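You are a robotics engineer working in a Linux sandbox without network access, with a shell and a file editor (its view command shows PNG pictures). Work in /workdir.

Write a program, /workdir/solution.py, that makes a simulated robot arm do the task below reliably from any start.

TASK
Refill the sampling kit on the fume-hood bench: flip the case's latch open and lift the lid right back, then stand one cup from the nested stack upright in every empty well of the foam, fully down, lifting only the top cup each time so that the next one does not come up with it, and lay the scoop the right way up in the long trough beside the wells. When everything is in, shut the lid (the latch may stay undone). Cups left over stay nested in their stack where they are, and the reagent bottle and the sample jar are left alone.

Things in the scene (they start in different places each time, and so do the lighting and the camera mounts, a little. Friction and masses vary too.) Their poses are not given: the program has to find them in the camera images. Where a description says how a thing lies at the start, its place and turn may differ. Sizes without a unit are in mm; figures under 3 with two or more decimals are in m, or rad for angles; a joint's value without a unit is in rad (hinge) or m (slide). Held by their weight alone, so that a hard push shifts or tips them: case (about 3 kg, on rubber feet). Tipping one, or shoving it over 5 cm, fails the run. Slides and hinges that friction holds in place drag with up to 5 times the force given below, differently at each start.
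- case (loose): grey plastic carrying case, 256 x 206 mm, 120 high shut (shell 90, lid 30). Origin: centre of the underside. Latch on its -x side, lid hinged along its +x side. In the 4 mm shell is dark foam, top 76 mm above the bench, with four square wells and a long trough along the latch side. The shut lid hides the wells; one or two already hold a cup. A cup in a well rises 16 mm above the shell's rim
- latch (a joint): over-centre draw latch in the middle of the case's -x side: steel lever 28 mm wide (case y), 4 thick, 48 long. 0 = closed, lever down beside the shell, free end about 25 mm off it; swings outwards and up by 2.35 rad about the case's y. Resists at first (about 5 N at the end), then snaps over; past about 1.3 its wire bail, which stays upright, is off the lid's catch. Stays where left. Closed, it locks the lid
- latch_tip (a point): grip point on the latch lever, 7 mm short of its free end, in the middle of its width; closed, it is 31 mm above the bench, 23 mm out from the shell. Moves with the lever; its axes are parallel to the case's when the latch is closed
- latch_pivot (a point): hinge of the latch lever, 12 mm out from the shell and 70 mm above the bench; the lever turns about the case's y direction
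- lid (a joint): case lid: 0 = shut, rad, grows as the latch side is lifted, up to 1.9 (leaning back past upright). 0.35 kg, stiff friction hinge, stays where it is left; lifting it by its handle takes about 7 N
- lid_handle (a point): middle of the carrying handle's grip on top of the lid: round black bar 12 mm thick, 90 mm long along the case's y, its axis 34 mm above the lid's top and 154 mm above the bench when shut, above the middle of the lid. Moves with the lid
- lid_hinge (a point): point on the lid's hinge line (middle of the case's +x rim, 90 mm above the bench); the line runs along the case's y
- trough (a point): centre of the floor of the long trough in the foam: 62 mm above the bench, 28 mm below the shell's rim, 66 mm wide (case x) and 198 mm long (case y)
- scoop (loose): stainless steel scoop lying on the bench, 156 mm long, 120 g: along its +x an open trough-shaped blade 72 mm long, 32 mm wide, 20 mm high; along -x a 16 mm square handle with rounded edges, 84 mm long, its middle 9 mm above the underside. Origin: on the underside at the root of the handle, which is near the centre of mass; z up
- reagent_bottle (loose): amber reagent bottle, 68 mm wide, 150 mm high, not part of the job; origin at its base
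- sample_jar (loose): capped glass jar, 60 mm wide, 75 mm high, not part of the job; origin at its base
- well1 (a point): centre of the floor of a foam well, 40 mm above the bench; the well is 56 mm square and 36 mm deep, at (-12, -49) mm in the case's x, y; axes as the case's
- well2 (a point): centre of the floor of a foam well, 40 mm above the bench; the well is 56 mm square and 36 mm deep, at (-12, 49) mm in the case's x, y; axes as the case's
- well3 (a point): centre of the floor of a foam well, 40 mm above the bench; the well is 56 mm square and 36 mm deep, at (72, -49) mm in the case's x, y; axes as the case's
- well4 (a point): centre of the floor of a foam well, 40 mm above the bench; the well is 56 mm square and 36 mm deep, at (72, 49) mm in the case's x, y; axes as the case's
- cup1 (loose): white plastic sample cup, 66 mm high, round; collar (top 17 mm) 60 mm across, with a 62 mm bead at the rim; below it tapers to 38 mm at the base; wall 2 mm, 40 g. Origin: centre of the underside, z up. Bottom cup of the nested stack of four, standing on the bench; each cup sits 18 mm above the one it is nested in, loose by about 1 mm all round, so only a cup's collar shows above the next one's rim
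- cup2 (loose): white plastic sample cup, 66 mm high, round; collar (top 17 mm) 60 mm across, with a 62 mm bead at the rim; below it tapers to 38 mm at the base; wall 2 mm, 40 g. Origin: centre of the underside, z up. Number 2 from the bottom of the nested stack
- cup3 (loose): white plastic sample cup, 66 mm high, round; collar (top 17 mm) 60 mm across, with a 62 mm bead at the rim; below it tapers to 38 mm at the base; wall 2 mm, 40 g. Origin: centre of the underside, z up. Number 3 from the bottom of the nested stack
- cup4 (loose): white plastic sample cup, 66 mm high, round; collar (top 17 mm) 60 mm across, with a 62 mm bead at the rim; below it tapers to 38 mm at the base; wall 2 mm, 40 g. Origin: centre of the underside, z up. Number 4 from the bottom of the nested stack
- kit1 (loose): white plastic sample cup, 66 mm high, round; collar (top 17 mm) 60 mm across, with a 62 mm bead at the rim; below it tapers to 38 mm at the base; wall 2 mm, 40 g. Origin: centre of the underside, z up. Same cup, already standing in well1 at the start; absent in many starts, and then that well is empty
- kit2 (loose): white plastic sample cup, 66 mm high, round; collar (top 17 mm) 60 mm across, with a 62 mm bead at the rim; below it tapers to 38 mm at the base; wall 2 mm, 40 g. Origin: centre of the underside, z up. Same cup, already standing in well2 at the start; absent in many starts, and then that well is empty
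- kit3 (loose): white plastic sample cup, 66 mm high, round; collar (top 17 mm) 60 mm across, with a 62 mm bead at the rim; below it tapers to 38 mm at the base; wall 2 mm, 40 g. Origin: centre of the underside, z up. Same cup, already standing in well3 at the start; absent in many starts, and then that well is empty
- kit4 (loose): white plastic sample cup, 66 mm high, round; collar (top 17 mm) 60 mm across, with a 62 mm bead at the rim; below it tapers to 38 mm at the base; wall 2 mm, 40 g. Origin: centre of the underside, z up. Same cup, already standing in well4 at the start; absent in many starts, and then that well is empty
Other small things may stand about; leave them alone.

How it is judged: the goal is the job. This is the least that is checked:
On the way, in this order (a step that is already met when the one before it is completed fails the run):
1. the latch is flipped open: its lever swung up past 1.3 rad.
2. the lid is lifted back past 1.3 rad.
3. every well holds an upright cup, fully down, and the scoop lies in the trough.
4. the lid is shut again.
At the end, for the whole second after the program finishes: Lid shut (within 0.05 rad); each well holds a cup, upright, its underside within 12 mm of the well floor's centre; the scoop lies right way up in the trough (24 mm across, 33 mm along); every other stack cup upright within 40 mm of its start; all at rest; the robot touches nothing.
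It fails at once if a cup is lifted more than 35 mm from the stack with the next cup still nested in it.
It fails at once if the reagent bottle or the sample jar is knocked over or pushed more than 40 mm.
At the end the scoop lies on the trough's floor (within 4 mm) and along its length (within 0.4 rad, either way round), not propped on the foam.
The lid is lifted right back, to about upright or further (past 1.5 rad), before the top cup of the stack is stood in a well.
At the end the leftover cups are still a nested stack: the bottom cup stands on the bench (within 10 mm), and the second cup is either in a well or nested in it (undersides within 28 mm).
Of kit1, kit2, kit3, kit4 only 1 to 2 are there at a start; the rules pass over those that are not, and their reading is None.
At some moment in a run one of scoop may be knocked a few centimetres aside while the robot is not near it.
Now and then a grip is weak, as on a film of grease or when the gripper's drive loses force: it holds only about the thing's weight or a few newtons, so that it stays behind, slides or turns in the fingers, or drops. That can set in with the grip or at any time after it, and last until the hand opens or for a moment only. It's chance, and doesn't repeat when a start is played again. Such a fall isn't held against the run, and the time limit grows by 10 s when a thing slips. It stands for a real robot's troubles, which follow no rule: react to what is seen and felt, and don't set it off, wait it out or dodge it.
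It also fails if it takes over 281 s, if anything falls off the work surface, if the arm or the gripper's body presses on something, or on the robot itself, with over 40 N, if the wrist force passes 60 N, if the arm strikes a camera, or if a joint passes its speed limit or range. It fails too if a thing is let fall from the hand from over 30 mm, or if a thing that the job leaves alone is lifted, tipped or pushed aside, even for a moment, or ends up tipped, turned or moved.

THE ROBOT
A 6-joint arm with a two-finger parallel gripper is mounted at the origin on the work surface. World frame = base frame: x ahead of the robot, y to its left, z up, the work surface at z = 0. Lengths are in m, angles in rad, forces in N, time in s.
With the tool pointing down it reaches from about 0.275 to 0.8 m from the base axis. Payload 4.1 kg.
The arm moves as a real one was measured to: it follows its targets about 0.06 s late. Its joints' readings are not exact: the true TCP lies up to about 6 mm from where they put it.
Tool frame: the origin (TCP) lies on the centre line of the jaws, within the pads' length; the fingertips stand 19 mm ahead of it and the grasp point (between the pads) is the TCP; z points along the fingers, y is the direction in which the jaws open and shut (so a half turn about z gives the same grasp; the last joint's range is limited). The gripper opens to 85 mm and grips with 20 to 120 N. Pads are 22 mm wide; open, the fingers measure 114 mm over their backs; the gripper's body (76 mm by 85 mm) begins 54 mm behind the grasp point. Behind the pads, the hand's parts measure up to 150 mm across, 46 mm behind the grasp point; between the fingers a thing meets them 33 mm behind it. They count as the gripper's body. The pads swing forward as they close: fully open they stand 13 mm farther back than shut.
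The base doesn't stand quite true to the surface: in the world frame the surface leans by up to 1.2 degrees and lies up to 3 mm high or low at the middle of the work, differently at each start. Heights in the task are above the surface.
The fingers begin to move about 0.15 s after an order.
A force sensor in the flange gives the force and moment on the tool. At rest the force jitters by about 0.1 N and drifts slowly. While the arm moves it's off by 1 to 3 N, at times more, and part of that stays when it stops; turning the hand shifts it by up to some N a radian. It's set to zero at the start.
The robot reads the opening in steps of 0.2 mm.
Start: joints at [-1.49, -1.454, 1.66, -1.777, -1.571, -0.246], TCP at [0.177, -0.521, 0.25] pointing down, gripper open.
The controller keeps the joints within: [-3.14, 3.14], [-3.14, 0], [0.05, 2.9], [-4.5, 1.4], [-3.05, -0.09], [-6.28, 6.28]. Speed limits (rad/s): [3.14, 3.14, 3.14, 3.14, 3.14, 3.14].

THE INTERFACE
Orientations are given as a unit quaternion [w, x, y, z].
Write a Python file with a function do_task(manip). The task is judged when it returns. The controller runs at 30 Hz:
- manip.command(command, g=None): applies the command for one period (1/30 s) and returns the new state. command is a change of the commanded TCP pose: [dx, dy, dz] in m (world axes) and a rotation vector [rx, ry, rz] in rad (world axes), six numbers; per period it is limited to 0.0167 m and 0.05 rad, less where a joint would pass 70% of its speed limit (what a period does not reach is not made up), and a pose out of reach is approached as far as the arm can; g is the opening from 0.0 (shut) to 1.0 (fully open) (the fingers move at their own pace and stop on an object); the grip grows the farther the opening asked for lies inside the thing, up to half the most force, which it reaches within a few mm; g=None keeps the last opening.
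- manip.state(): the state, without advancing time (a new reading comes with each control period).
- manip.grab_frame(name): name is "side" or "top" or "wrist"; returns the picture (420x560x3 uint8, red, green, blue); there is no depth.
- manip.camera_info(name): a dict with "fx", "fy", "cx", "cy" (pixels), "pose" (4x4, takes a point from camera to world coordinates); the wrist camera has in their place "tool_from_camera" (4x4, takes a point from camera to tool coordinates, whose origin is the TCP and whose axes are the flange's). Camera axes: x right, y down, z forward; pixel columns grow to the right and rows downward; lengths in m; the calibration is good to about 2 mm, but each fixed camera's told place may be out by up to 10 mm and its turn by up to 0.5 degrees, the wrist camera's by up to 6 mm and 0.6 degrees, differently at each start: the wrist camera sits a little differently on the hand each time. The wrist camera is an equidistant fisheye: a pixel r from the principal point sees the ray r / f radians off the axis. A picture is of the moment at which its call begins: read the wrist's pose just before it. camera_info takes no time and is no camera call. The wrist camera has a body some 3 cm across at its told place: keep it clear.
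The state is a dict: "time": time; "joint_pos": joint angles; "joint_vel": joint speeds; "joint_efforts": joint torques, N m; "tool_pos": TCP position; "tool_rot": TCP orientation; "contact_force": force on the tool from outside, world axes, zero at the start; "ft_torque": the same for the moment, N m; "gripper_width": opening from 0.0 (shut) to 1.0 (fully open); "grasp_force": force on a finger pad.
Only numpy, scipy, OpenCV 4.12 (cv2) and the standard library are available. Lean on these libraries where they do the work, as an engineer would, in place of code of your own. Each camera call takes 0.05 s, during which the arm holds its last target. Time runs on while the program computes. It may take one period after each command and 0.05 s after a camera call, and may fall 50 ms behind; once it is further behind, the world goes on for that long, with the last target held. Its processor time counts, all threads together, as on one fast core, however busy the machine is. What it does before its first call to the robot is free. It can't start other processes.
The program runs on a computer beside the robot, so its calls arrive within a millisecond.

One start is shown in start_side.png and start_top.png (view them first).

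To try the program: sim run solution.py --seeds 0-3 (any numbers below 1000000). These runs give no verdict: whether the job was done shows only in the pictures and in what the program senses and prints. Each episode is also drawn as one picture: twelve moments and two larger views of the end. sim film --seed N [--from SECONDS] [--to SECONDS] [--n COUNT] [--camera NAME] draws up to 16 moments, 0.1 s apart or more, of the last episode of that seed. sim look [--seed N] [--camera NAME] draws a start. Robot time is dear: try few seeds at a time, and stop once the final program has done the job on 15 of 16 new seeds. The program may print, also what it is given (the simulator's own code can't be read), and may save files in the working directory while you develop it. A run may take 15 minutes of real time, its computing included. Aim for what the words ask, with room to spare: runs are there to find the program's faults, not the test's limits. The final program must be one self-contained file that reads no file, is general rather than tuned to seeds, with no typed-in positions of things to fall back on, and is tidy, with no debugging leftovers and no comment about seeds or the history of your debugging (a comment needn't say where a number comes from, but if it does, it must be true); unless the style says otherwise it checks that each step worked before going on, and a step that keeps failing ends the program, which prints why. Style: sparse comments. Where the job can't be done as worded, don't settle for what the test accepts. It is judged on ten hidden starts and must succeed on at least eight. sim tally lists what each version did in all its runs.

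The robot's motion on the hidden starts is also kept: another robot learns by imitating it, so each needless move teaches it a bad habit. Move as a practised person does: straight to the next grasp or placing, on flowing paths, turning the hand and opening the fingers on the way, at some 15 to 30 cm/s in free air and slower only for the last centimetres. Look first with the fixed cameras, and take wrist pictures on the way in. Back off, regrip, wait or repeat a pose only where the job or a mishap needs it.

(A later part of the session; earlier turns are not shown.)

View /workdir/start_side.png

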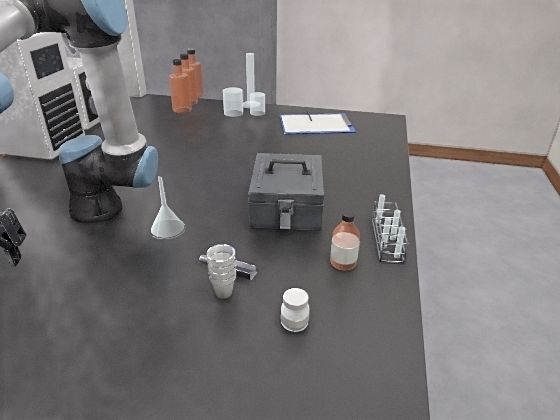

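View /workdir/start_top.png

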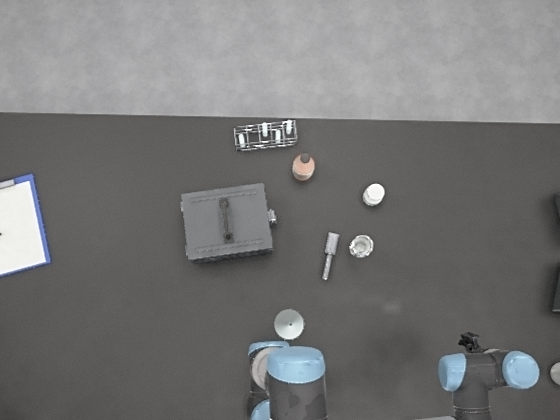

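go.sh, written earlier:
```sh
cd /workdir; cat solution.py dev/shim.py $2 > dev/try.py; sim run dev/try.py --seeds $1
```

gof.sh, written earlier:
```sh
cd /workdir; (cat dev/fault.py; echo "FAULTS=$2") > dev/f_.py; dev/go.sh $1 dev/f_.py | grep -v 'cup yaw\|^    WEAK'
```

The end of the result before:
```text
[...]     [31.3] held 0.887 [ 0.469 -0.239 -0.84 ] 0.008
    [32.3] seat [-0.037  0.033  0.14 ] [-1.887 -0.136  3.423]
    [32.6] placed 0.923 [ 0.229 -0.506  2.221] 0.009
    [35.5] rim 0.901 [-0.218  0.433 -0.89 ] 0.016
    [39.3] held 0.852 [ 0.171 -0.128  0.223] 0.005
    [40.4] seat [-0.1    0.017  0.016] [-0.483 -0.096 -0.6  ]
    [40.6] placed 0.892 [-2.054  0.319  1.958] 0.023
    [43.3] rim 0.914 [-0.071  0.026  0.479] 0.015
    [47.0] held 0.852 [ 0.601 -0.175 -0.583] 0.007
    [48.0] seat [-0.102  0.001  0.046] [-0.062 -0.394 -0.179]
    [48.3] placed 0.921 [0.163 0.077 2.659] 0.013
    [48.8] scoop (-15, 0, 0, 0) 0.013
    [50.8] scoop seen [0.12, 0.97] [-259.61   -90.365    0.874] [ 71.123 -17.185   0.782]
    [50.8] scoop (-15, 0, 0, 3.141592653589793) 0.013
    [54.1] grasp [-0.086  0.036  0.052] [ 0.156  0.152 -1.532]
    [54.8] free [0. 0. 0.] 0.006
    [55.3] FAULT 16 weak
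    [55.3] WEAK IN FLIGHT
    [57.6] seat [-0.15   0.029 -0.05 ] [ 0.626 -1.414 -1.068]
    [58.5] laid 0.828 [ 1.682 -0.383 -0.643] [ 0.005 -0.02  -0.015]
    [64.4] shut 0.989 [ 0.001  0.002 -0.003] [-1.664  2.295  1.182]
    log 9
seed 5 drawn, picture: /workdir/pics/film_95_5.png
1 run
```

```bash
cd /workdir; cat -n solution.py | sed -n 1,480p
```

```bash
cd /workdir; cat -n solution.py | sed -n 481,1000p
```

```bash
cd /workdir/dev; cat go.sh gof.sh shim.py fault.py ed.py lg.py; sim tally
```

```text
     1	"""Refill the sampling kit: latch, lid, cups, scoop, lid.
     2	
     3	Poses are 4x4 matrices in metres; the dimensions of things are written in millimetres.
     4	"""
     5	from collections import namedtuple
     6	from copy import copy
     7	from functools import cache
     8	from itertools import product
     9	
    10	import cv2
    11	import numpy as np
    12	from scipy.spatial.transform import Rotation
    13	
    14	MM = 1e-3
    15	DT = 1 / 30
    16	FAST, NEAR = 0.28, 0.12  # m/s
    17	CRUISE = 235 * MM  # TCP height at which a carried cup clears everything on the bench
    18	CUP_YAW = -2.8  # hand's yaw over the wells, from the case's x: its camera faces away from the lid
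    19	LID_RAISED, LID_OPEN, LATCH_OPEN = 1.1, 1.76, 2.12
    20	TRIES = 4
    21	PLAN_STEP = 3 * MM
    22	
    23	
    24	class Failure(Exception):
    25	    pass
    26	
    27	
    28	# ---------------------------------------------------------------- geometry
    29	
    30	def vec(*mm):
    31	    return np.array(mm, float) * MM
    32	
    33	
    34	def frame(p=(0, 0, 0), turn=(0, 0, 0)):
    35	    T = np.eye(4)
    36	    T[:3, :3] = cv2.Rodrigues(np.array(turn, float))[0]
    37	    T[:3, 3] = p
    38	    return T
    39	
    40	
    41	def shift(*mm):
    42	    return frame(vec(*mm))
    43	
    44	
    45	def rx(a):
    46	    return frame(turn=(a, 0, 0))
    47	
    48	
    49	def ry(a):
    50	    return frame(turn=(0, a, 0))
    51	
    52	
    53	def rz(a):
    54	    return frame(turn=(0, 0, a))
    55	
    56	
    57	def down(yaw):
    58	    """Tool pointing down, its camera side towards yaw."""
    59	    return rz(yaw) @ rx(np.pi)
    60	
    61	
    62	def inv(T):
    63	    return np.linalg.inv(T)
    64	
    65	
    66	def apply(T, P):
    67	    return P @ T[..., :3, :3].swapaxes(-1, -2) + (T[:3, 3] if T.ndim == 2 else T[:, None, :3, 3])
    68	
    69	
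    70	def turn_of(T):
    71	    return Rotation.from_matrix(T[:3, :3]).as_rotvec()
    72	
    73	
    74	def yaw_of(T):
    75	    return np.arctan2(T[1, 0], T[0, 0])
    76	
    77	
    78	def placed(T, p):
    79	    T = T.copy()
    80	    T[:3, 3] = p
    81	    return T
    82	
    83	
    84	def raised(T, z):
    85	    return placed(T, (T[0, 3], T[1, 3], z))
    86	
    87	
    88	def lifted(T, dz):
    89	    return raised(T, T[2, 3] + dz)
    90	
    91	
    92	def apart(A, B):
    93	    return np.linalg.norm((A - B)[:2, 3])
    94	
    95	
    96	def tilt_of(T):
    97	    return np.arccos(np.clip(T[2, 2], -1, 1))
    98	
    99	
   100	def between(A, B, s):
   101	    return placed(frame(turn=s * turn_of(B @ inv(A))) @ A, (1 - s) * A[:3, 3] + s * B[:3, 3])
   102	
   103	
   104	def grid(x, y, z=(0,)):
   105	    """A stack of translations, from lists of millimetres."""
   106	    offsets = np.array(list(product(x, y, z))) * MM
   107	    T = np.tile(np.eye(4), (len(offsets), 1, 1))
   108	    T[:, :3, 3] = offsets
   109	    return T
   110	
   111	
   112	def span(limit, step):
   113	    return np.arange(-limit, limit + step / 2, step)
   114	
   115	
   116	# ---------------------------------------------------------------- models
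   117	# An outline is an array of (point, direction) rows. Seen from the camera, the brighter side of
   118	# an edge is expected to the left of its direction.
   119	
   120	def lines(*segments, step=6):
   121	    rows = []
   122	    for a, b in np.array(segments, float):
   123	        length = np.linalg.norm(b - a)
   124	        n = max(2, round(length / step))
   125	        rows.append(np.c_[(a + np.outer((np.arange(n) + 0.5) / n, b - a)) * MM, np.tile((b - a) / length, (n, 1))])
   126	    return np.vstack(rows)
   127	
   128	
   129	def box_outline(x0, x1, y, z, step=6):
   130	    corners = [(x0, -y, z), (x1, -y, z), (x1, y, z), (x0, y, z)]
   131	    return lines(*zip(corners, corners[1:] + corners[:1]), step=step)
   132	
   133	
   134	def arc(r, z, middle, half, n, sense=1):
   135	    a = middle + np.linspace(-half, half, n)
   136	    return np.c_[r * MM * np.cos(a), r * MM * np.sin(a), np.full(n, z * MM),
   137	                 -sense * np.sin(a), sense * np.cos(a), np.zeros(n)]
   138	
   139	
   140	def flipped(outline):
   141	    return outline * [1, 1, 1, -1, -1, -1]
   142	
   143	
   144	def mirrored(outline):
   145	    return np.vstack([outline, outline * [1, -1, 1, -1, 1, -1]])
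   146	
   147	
   148	def moved(T, outline):
   149	    return np.c_[apply(T, outline[:, :3]), outline[:, 3:] @ T[:3, :3].T]
   150	
   151	
   152	HINGE = vec(128, 0, 90)
   153	HANDLE = vec(0, 0, 154)
   154	LATCH_PIVOT = vec(-140, 0, 70)
   155	LATCH_TIP = vec(-151, 0, 31)
   156	WELLS = [vec(x, y, 40) for x in (72, -12) for y in (-49, 49)]
   157	TROUGH = vec(-91, 0, 62)
   158	CUP_HEIGHT, CUP_PITCH = 66, 18
   159	CUP_WIDTH, LEVER_WIDTH, SCOOP_WIDTH, BAR_WIDTH = 60, 28, 16, 12
   160	
   161	LID_TOP = box_outline(-127.5, 127.5, 102.6, 120, 8)
   162	OPEN_CASE = np.vstack([box_outline(-131, 131, 106, 90, 10), flipped(box_outline(-124, 124, 99, 90, 10)),
   163	                       lines(((-58, -95, 76), (-58, 95, 76)), step=10)]
   164	                      + [moved(frame(well), flipped(box_outline(-28, 28, 28, 36, 11))) for well in WELLS])
   165	OPEN_CASE = OPEN_CASE[OPEN_CASE[:, 0] < 0.13]
   166	CASE_FRONT = np.vstack([LID_TOP, mirrored(lines(((-128, 103, 115), (-128, 103, 5)), ((-141, 14, 68), (-153, 14, 24))))])
   167	LID_FRAME = np.vstack([box_outline(-128, 128, 103, z, 10) for z in (90, 120)])
   168	LID_FRAME = LID_FRAME[LID_FRAME[:, 0] < 0.1]
   169	LEVER = np.vstack([mirrored(lines(((-146, 14.2, 50), (-154, 14.2, 23)), step=2)),
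   170	                   lines(((-154, 13, 21), (-154, -13, 21)), step=3)])
   171	SCOOP = np.vstack([mirrored(lines(((-10, 7.7, 12), (-78, 7.7, 12)), ((69, 16.3, 20), (2, 16.3, 20)), step=5)),
   172	                   lines(((-83.5, 4, 12), (-83.5, -4, 12)), ((-0.3, 14, 20), (-0.3, -14, 20)),
   173	                         ((72, -11, 2), (72, 11, 2)), step=2.5)])
   174	# Silhouette of the open hand in the tool frame, measured from wrist pictures.
   175	HAND = mirrored(lines(
   176	    ((7.9, -49.7, 4.7), (7.9, -44.2, 4.8)), ((6.2, -42.8, 4.9), (-8.2, -42.8, 4.9)),
   177	    ((-13.5, -43.6, 2.3), (-13.5, -43.5, -17.0)), ((9.0, -49.6, -6.4), (9.4, -49.2, -0.2)),
   178	    ((3.2, -68.2, -35.7), (3.8, -63.3, -34.8)), ((9.6, -70.9, -75.0), (10.0, -74.0, -48.8)),
   179	    ((10.4, -71.9, -41.1), (11.0, -68.0, -40.9)), ((15.2, -25.6, -59.3), (15.1, -20.3, -65.4)),
   180	    ((7.6, -14.9, -53.2), (7.5, -9.4, -53.1)), ((8.3, -15.5, -56.3), (8.4, -15.4, -54.7)), step=1.2))
   181	
   182	
   183	def hinged(pivot, angle):
   184	    return frame(pivot) @ ry(angle) @ frame(-pivot)
   185	
   186	
   187	def cup_rim(eye):
   188	    """What shows of a cup's mouth from above; the origin is the centre of the rim."""
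   189	    a = np.arctan2(eye[1], eye[0])
   190	    return np.vstack([arc(31.5, -1.5, a + np.pi, 1.7, 40), arc(28.2, -1.9, a, 1, 12, -1),
   191	                      arc(32.2, -1.5, a, 0.9, 10), arc(25.3, -20, a + np.pi, 1.2, 14)])
   192	
   193	
   194	def cup_silhouette(eye):
   195	    """A whole cup seen from any side; the origin is the centre of the rim."""
   196	    def radial(points):
   197	        return points[:, :3] * (1, 1, 0) / np.hypot(points[:, 0], points[:, 1])[:, None]
   198	
   199	    def facing(points, normals):
   200	        return ((eye - points[:, :3]) * normals).sum(1) > 0
   201	
   202	    rim, base = arc(31.5, -1.5, 0, 3.08, 48), arc(19, -66, 0, 3.04, 30)
   203	    parts = [rim[facing(rim, radial(rim)) != facing(rim, (0, 0, 1))],
   204	             base[facing(base, radial(base) - (0, 0, 0.18)) != facing(base, (0, 0, -1))]]
   205	    for (r0, z0), (r1, z1) in (((30, -4), (30, -17)), ((27, -22), (19.3, -64))):
   206	        grazing = (r0 + (r1 - r0) / (z1 - z0) * (eye[2] / MM - z0)) * MM / (np.hypot(*eye[:2]) + 1e-9)
   207	        if abs(grazing) < 0.8:
   208	            parts += [moved(rz(np.arctan2(eye[1], eye[0]) + side * np.arccos(grazing)),
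   209	                            lines(((r0, 0, z0), (r1, 0, z1)), step=4)) for side in (1, -1)]
   210	    outline = np.vstack(parts)
   211	    P = outline[:, :3]
   212	    outline[:, 3:] *= np.sign((np.cross(outline[:, 3:], eye - P) * (P - vec(0, 0, -30))).sum(1))[:, None]
   213	    return outline
   214	
   215	
   216	def stack_outline(eye):
   217	    a = np.arctan2(eye[1], eye[0])
   218	    flanks = mirrored(lines(((0, 19, 0), (0, 28, 49)), ((0, 30, 49), (0, 30, 120))))
   219	    return np.vstack([arc(31, 120, a, 3, 30), moved(rz(a), flanks)] + [arc(31, z, a, 1.2, 9) for z in (102, 84, 66)])
   220	
   221	
   222	def bottle_outline(eye):
   223	    a = np.arctan2(eye[1], eye[0])
   224	    flanks = mirrored(lines(((0, 34, 0), (0, 34, 100))))
   225	    return np.vstack([arc(34, 100, a + np.pi / 2, 0.7, 8), arc(34, 100, a - np.pi / 2, 0.7, 8),
   226	                      arc(34, 0, a, 1.5, 14), moved(rz(a), flanks)])
   227	
   228	
   229	def tip_ahead(width):
   230	    """How far the fingertips stand ahead of the TCP at an opening, mm."""
   231	    return np.sqrt(57.5 ** 2 - (width / 2 - 5.7) ** 2) - 38.2
   232	
   233	
   234	def finger_links(width):
   235	    """Surface points of the pads and links at an opening, one array for each part."""
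   236	    y, z, a = width / 2, tip_ahead(width), 0.8 * (1 - width / 85)
   237	    crank = (30.6 + 31.7 * np.cos(a - 0.12), -88.7 + 31.7 * np.sin(a - 0.12))
   238	    links = [((y + 4, z - 4), (y + 4, z - 34), 11, 4), ((y + 9, z - 10), (y + 9, z - 40), 7, 5.5),
   239	             ((y + 7.5, z - 45), (13, -83), 19.5, 5), ((y + 8, z - 45), (y + 26, z - 50), 7, 5),
   240	             ((y + 26, z - 51), crank, 13.5, 6)]
   241	    parts = []
   242	    for (start, end, half, r), side in product(links, (1, -1)):
   243	        corners = np.array(list(product((-half, half), (-r, r), (-r, r))))
   244	        axis = np.c_[np.zeros(4), np.linspace(start, end, 4)]
   245	        parts.append((axis[:, None] + corners).reshape(-1, 3) * [MM, side * MM, MM])
   246	    return parts
   247	
   248	
   249	@cache
   250	def hand_points(width):
   251	    body = [(38 * np.cos(a), 43 * np.sin(a), z) for a in np.arange(12) * np.pi / 6 for z in range(-56, -260, -25)]
   252	    camera = list(product((55, 95), (-15, 28), (-104, -144)))
   253	    return np.vstack(finger_links(width) + [np.array(body + camera) * MM])
   254	
   255	
   256	def outside(overhang):
   257	    """Signed distance from a solid, given how far points stick out of it along each axis."""
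   258	    return np.linalg.norm(np.maximum(overhang, 0), axis=-1) + np.minimum(overhang.max(-1), 0)
   259	
   260	
   261	class Can(namedtuple("Can", "base radius height")):
   262	    def distance(self, P):
   263	        Q = P - self.base
   264	        return outside(np.stack([np.hypot(Q[..., 0], Q[..., 1]) - self.radius, Q[..., 2] - self.height], -1))
   265	
   266	
   267	class Box(namedtuple("Box", "pose half")):
   268	    def distance(self, P):
   269	        return outside(abs(apply(inv(self.pose), P)) - self.half)
   270	
   271	
   272	def clearance(poses, width, solids, load=np.empty((0, 3))):
   273	    """The least gap between the hand, with its load, and some solids, over a few poses close together."""
   274	    P = apply(np.array(poses), np.vstack([hand_points(width), load]))
   275	    return min([1.0] + [s.distance(P).min() for s in solids if s.distance(poses[0][:3, 3]) < 0.18])
   276	
   277	
   278	def best(options, cost, gap, enough):
   279	    """The option with the best gap (up to `enough`) less cost, and its gap. Cheap options are tried first."""
   280	    choice, merit = None, -np.inf
   281	    for option in sorted(options, key=cost):
   282	        if enough - cost(option) <= merit:
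   283	            break
   284	        room = min(gap(option), enough)
   285	        if room - cost(option) > merit:
   286	            choice, merit = (option, room), room - cost(option)
   287	    return choice
   288	
   289	
   290	def stretch(T):
   291	    """Shoulder to wrist distance that a pose needs, as a share of the arm's length."""
   292	    wrist = T[:3, 3] - 0.254 * T[:3, 2]
   293	    pan = np.arctan2(wrist[1], wrist[0]) - np.arcsin(min(1, 0.134 / np.hypot(*wrist[:2])))
   294	    side = np.array([-np.sin(pan), np.cos(pan), 0])
   295	    out = np.cross(T[:3, 2], side)
   296	    return np.linalg.norm(wrist - 0.134 * side - 0.1 * out / np.linalg.norm(out) - (0, 0, 0.163)) / 0.817
   297	
   298	
   299	def least_lean(poses_at):
   300	    """How far to lean the hand towards the robot to keep some poses well within reach."""
   301	    leans = np.arange(0, 0.6, 0.05)
   302	    return next((lean for lean in leans if max(map(stretch, poses_at(lean))) < 0.95), leans[-1])
   303	
   304	
   305	# ---------------------------------------------------------------- vision
   306	
   307	class View:
   308	    """A picture and its camera's pose; `open` marks the pixels that the hand does not cover."""
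   309	
   310	    def __init__(self, rgb, info, pose, tool=None, width=None):
   311	        self.rgb, self.pose, self.tool = rgb, pose, tool
   312	        self.fisheye = "tool_from_camera" in info
   313	        self.f = np.array([info["fx"], info["fy"]])
   314	        self.c = np.array([info["cx"], info["cy"]])
   315	        self.grey = cv2.GaussianBlur(cv2.cvtColor(rgb, cv2.COLOR_RGB2GRAY).astype(np.float32), (0, 0), 0.7)
   316	        self.open = np.zeros(self.grey.shape, np.uint8)
   317	        self.open[3:-3, 3:-3] = 1
   318	        if tool is not None:
   319	            palm = self.project(apply(tool, vec(9, 0, -52)))
   320	            self.open[int(palm[1]):] = 0
   321	            for part in finger_links(width):
   322	                hull = cv2.convexHull(self.project(apply(tool, part)).astype(np.int32))
   323	                cv2.fillConvexPoly(self.open, hull, 0)
   324	                cv2.polylines(self.open, [hull], True, 0, 9)
   325	
   326	    def project(self, P):
   327	        Q = (P - self.pose[:3, 3]) @ self.pose[:3, :3]
   328	        if not self.fisheye:
   329	            return self.c + self.f * Q[..., :2] / Q[..., 2:]
   330	        r = np.hypot(Q[..., 0], Q[..., 1]) + 1e-12
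   331	        return self.c + self.f * Q[..., :2] * (np.arctan2(r, Q[..., 2]) / r)[..., None]
   332	
   333	    def sample(self, uv, image=None):
   334	        image = self.grey if image is None else image
   335	        maps = (uv if uv.ndim == 3 else uv[None]).astype(np.float32)
   336	        out = cv2.remap(image, maps, None, cv2.INTER_LINEAR, borderMode=cv2.BORDER_REPLICATE)
   337	        return out if uv.ndim == 3 else out[0]
   338	
   339	    def plan(self, centre, half, step, image=None):
   340	        """The picture resampled on a level square, and the square's points."""
   341	        x, y = np.meshgrid(span(half, step), span(half, step))
   342	        P = centre + np.stack([x, y, 0 * x], -1)
   343	        return self.sample(self.project(P), image), P
   344	
   345	    def at_height(self, P, z):
   346	        """The point at height z on the line of sight through P."""
   347	        eye = self.pose[:3, 3]
   348	        return eye + (P - eye) * (z - eye[2]) / (P[2] - eye[2])
   349	
   350	    def outline(self, shape, T):
   351	        return shape(apply(inv(T), self.pose[:3, 3])) if callable(shape) else shape
   352	
   353	    def edges(self, outline, T):
   354	        """Pixels of an outline at one or many poses, and the normals towards its bright side."""
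   355	        u = self.project(apply(T, outline[:, :3]))
   356	        d = self.project(apply(T, outline[:, :3] + 1e-4 * outline[:, 3:])) - u
   357	        return u, d[..., ::-1] * (1, -1) / (np.linalg.norm(d, axis=-1, keepdims=True) + 1e-12)
   358	
   359	    def scores(self, shape, poses, reverse=0.6, cap=25):
   360	        """Mean edge contrast along the outline at each pose; reversed contrast counts less."""
   361	        u, n = self.edges(self.outline(shape, poses[len(poses) // 2]), poses)
   362	        e = np.clip(self.sample(u + 1.5 * n) - self.sample(u - 1.5 * n), -cap, cap)
   363	        seen = self.sample(u, self.open)
   364	        return (np.maximum(e, -reverse * e) * seen).sum(1) / np.maximum(seen.sum(1), u.shape[1] / 2)
   365	
   366	    def match(self, u, n, radius, reverse):
   367	        """Offset of the strongest edge along each normal, and whether there is one."""
   368	        s = span(radius + 1, 0.5)
   369	        profile = self.sample(u[:, None] + n[:, None] * s[:, None])
   370	        e = profile[:, 2:] - profile[:, :-2]
   371	        e = np.maximum(e, -reverse * e)
   372	        i = (e * np.exp(-0.5 * (s[1:-1] / (radius + 1)) ** 2))[:, 1:-1].argmax(1) + 1
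   373	        a, b, c = (e[np.arange(len(i)), i + k] for k in (-1, 0, 1))
   374	        return s[i + 1] + np.clip(0.25 * (a - c) / np.minimum(a - 2 * b + c, -1e-6), -0.5, 0.5), b > 2.5
   375	
   376	
   377	def search(views, shape, poses, **options):
   378	    poses = np.asarray(poses)
   379	    return poses[sum(v.scores(shape, poses, **options) for v in views).argmax()]
   380	
   381	
   382	def fit(views, shape, T, sigma, radii=(3, 2, 2), reverse=0.4):
   383	    """Refine a pose on edges. sigma: its uncertainty in its own axes, mm and mrad.
   384	    Returns the pose and the share of the visible outline that lies on edges."""
   385	    start, x = T, np.zeros(6)
   386	    prior = np.diag(vec(*sigma) ** -2)
   387	    for radius in radii:
   388	        jacobians, offsets, visible = [], [], 0
   389	        for view in views:
   390	            outline = view.outline(shape, T)
   391	            u, n = view.edges(outline, T)
   392	            offset, found = view.match(u, n, radius, reverse)
   393	            seen = view.sample(u, view.open) > 0
   394	            nudged = np.array([T @ frame(d[:3], d[3:]) for d in np.eye(6) * 1e-5])
   395	            J = ((view.project(apply(nudged, outline[:, :3])) - u) * n).sum(-1).T / 1e-5
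   396	            jacobians.append(J[found & seen])
   397	            offsets.append(offset[found & seen])
   398	            visible += seen.sum()
   399	        J, r, dx = np.vstack(jacobians), np.concatenate(offsets), np.zeros(6)
   400	        for _ in range(5):
   401	            w = 0.5 / (1 + ((r - J @ dx) / (0.3 * radius)) ** 2)
   402	            dx = np.linalg.solve(J.T * w @ J + prior, J.T * w @ r - prior @ x)
   403	        x += dx
   404	        T = start @ frame(x[:3], x[3:])
   405	    return T, (abs(r - J @ dx) < 1).sum() / max(visible, len(outline) * len(views) / 3)
   406	
   407	
   408	def locate(view, shape, T, reach, sigma, reverse=0.4):
   409	    """Search within `reach` (mm, along the pose's own axes), then refine."""
   410	    x, y, z = reach
   411	    poses = T @ grid(span(x, max(2, x / 8)), span(y, max(2, y / 8)), span(z, max(z, 1)))
   412	    return fit([view], shape, search([view], shape, poses, reverse=reverse), sigma, (4, 3, 2, 2), reverse)
   413	
   414	
   415	def probe(image, cells, strips, yaws, step):
   416	    """Mean of a plan image along strips (x0, y0, x1, y1, count) laid at every cell and yaw."""
   417	    pad = int(0.2 / step)
   418	    padded = np.pad(image, pad, mode="edge")
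   419	    width, flat = padded.shape[1], padded.ravel()
   420	    at = (cells + pad) @ (width, 1)
   421	    out = np.empty((len(strips), len(yaws), len(cells)), np.float32)
   422	    for i, (x0, y0, x1, y1, count) in enumerate(strips):
   423	        points = np.linspace(x0 + 1j * y0, x1 + 1j * y1, count) * np.exp(1j * yaws)[:, None] * MM / step
   424	        for j, offsets in enumerate((np.rint(points.imag) * width + np.rint(points.real)).astype(int)):
   425	            out[i, j] = flat[offsets[:, None] + at].mean(0)
   426	    return out
   427	
   428	
   429	def find_case(top):
   430	    """The shut case: an even rectangle with a dark bar across it and the latch at one end."""
   431	    step = 3 * MM
   432	    image, P = top.plan(vec(500, 0, 125), 0.5, step)
   433	    image = np.log(image + 10)
   434	    dark = cv2.blur(cv2.morphologyEx(image, cv2.MORPH_BLACKHAT, np.ones((11, 11))), (3, 3))
   435	    cells = np.argwhere(dark > 0.1)
   436	    yaws = np.arange(0, np.pi, 0.05)
   437	    sides = [strip for d in (-5, 5) for s in (1, -1) for strip in
   438	             ((s * (128 + d), -90, s * (128 + d), 90, 10), (-110, s * (103 + d), 110, s * (103 + d), 10))]
   439	    m = probe(image, cells, sides + [(x, -45, x, 45, 6) for x in (0, -22, 22, -80, 80)], yaws, step)
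   440	    score = (np.minimum(abs(m[:4] - m[4:8]), 0.2).sum(0) + 2 * np.minimum(m[9:11].min(0) - m[8], 0.2)
   441	             - 3 * m[9:].std(0))
   442	    j, k = np.unravel_index(score.argmax(), score.shape)
   443	    if score[j, k] < 0.5:
   444	        raise Failure("the case is not in sight")
   445	    T = frame(P[tuple(cells[k])] * (1, 1, 0), (0, 0, yaws[j]))
   446	    T = fit([top], LID_TOP, T, (10, 10, 0.1, 0.1, 0.1, 50))[0]
   447	
   448	    def latch_glint(T):
   449	        middle, *flanks = (top.sample(top.project(apply(T @ shift(-138, y, 90), patch))) for y in (0, -45, 45))
   450	        return np.log(middle.mean()) - np.mean(np.log(np.mean(flanks, 1)))
   451	    patch = grid(span(6, 2), span(12, 3))[:, :3, 3]
   452	    return max((T, T @ rz(np.pi)), key=latch_glint)
   453	
   454	
   455	def find_scoop(view, centre, half):
   456	    """A bright narrow handle ending in a wider blade. Returns its pose, or None."""
   457	    step = 3 * MM
   458	    image, P = view.plan(centre + vec(0, 0, 12), half, step)
   459	    seen = view.sample(view.project(P), view.open) > 0
   460	    image[~seen] = np.median(image[seen]) if seen.any() else 0
   461	    lit = np.minimum(cv2.morphologyEx(np.log(image + 10), cv2.MORPH_TOPHAT, np.ones((17, 17))), 0.5)
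   462	    cells = np.argwhere(lit > 0.2)
   463	    if not len(cells):
   464	        return None
   465	    yaws = np.arange(0, 2 * np.pi, 0.07)
   466	    on = [(-78, 0, -45, 0, 4), (-38, 0, -6, 0, 4), (8, -11, 66, -11, 5), (8, 11, 66, 11, 5)]
   467	    off = [(-80, 16, -10, 16, 5), (-80, -16, -10, -16, 5), (5, 25, 70, 25, 4), (5, -25, 70, -25, 4),
   468	           (-93, -6, -93, 6, 2), (81, -12, 81, 12, 3)]
   469	    m = probe(lit, cells, on + off, yaws, step)
   470	    score = m[:4].mean(0) + m[:4].min(0) - 2 * m[4:].mean(0)
   471	    j, k = np.unravel_index(score.argmax(), score.shape)
   472	    return frame(P[tuple(cells[k])] - vec(0, 0, 12), (0, 0, yaws[j])) if score[j, k] > 0.45 else None
   473	
   474	
   475	Blob = namedtuple("Blob", "point radius white")
   476	
   477	
   478	def lit_plan(top):
   479	    """A plan of the bench within reach: how much brighter than the bench each point is, as a log ratio."""
   480	    rgb, P = top.plan(vec(450, 0, 0), 0.6, PLAN_STEP, top.rgb)
```

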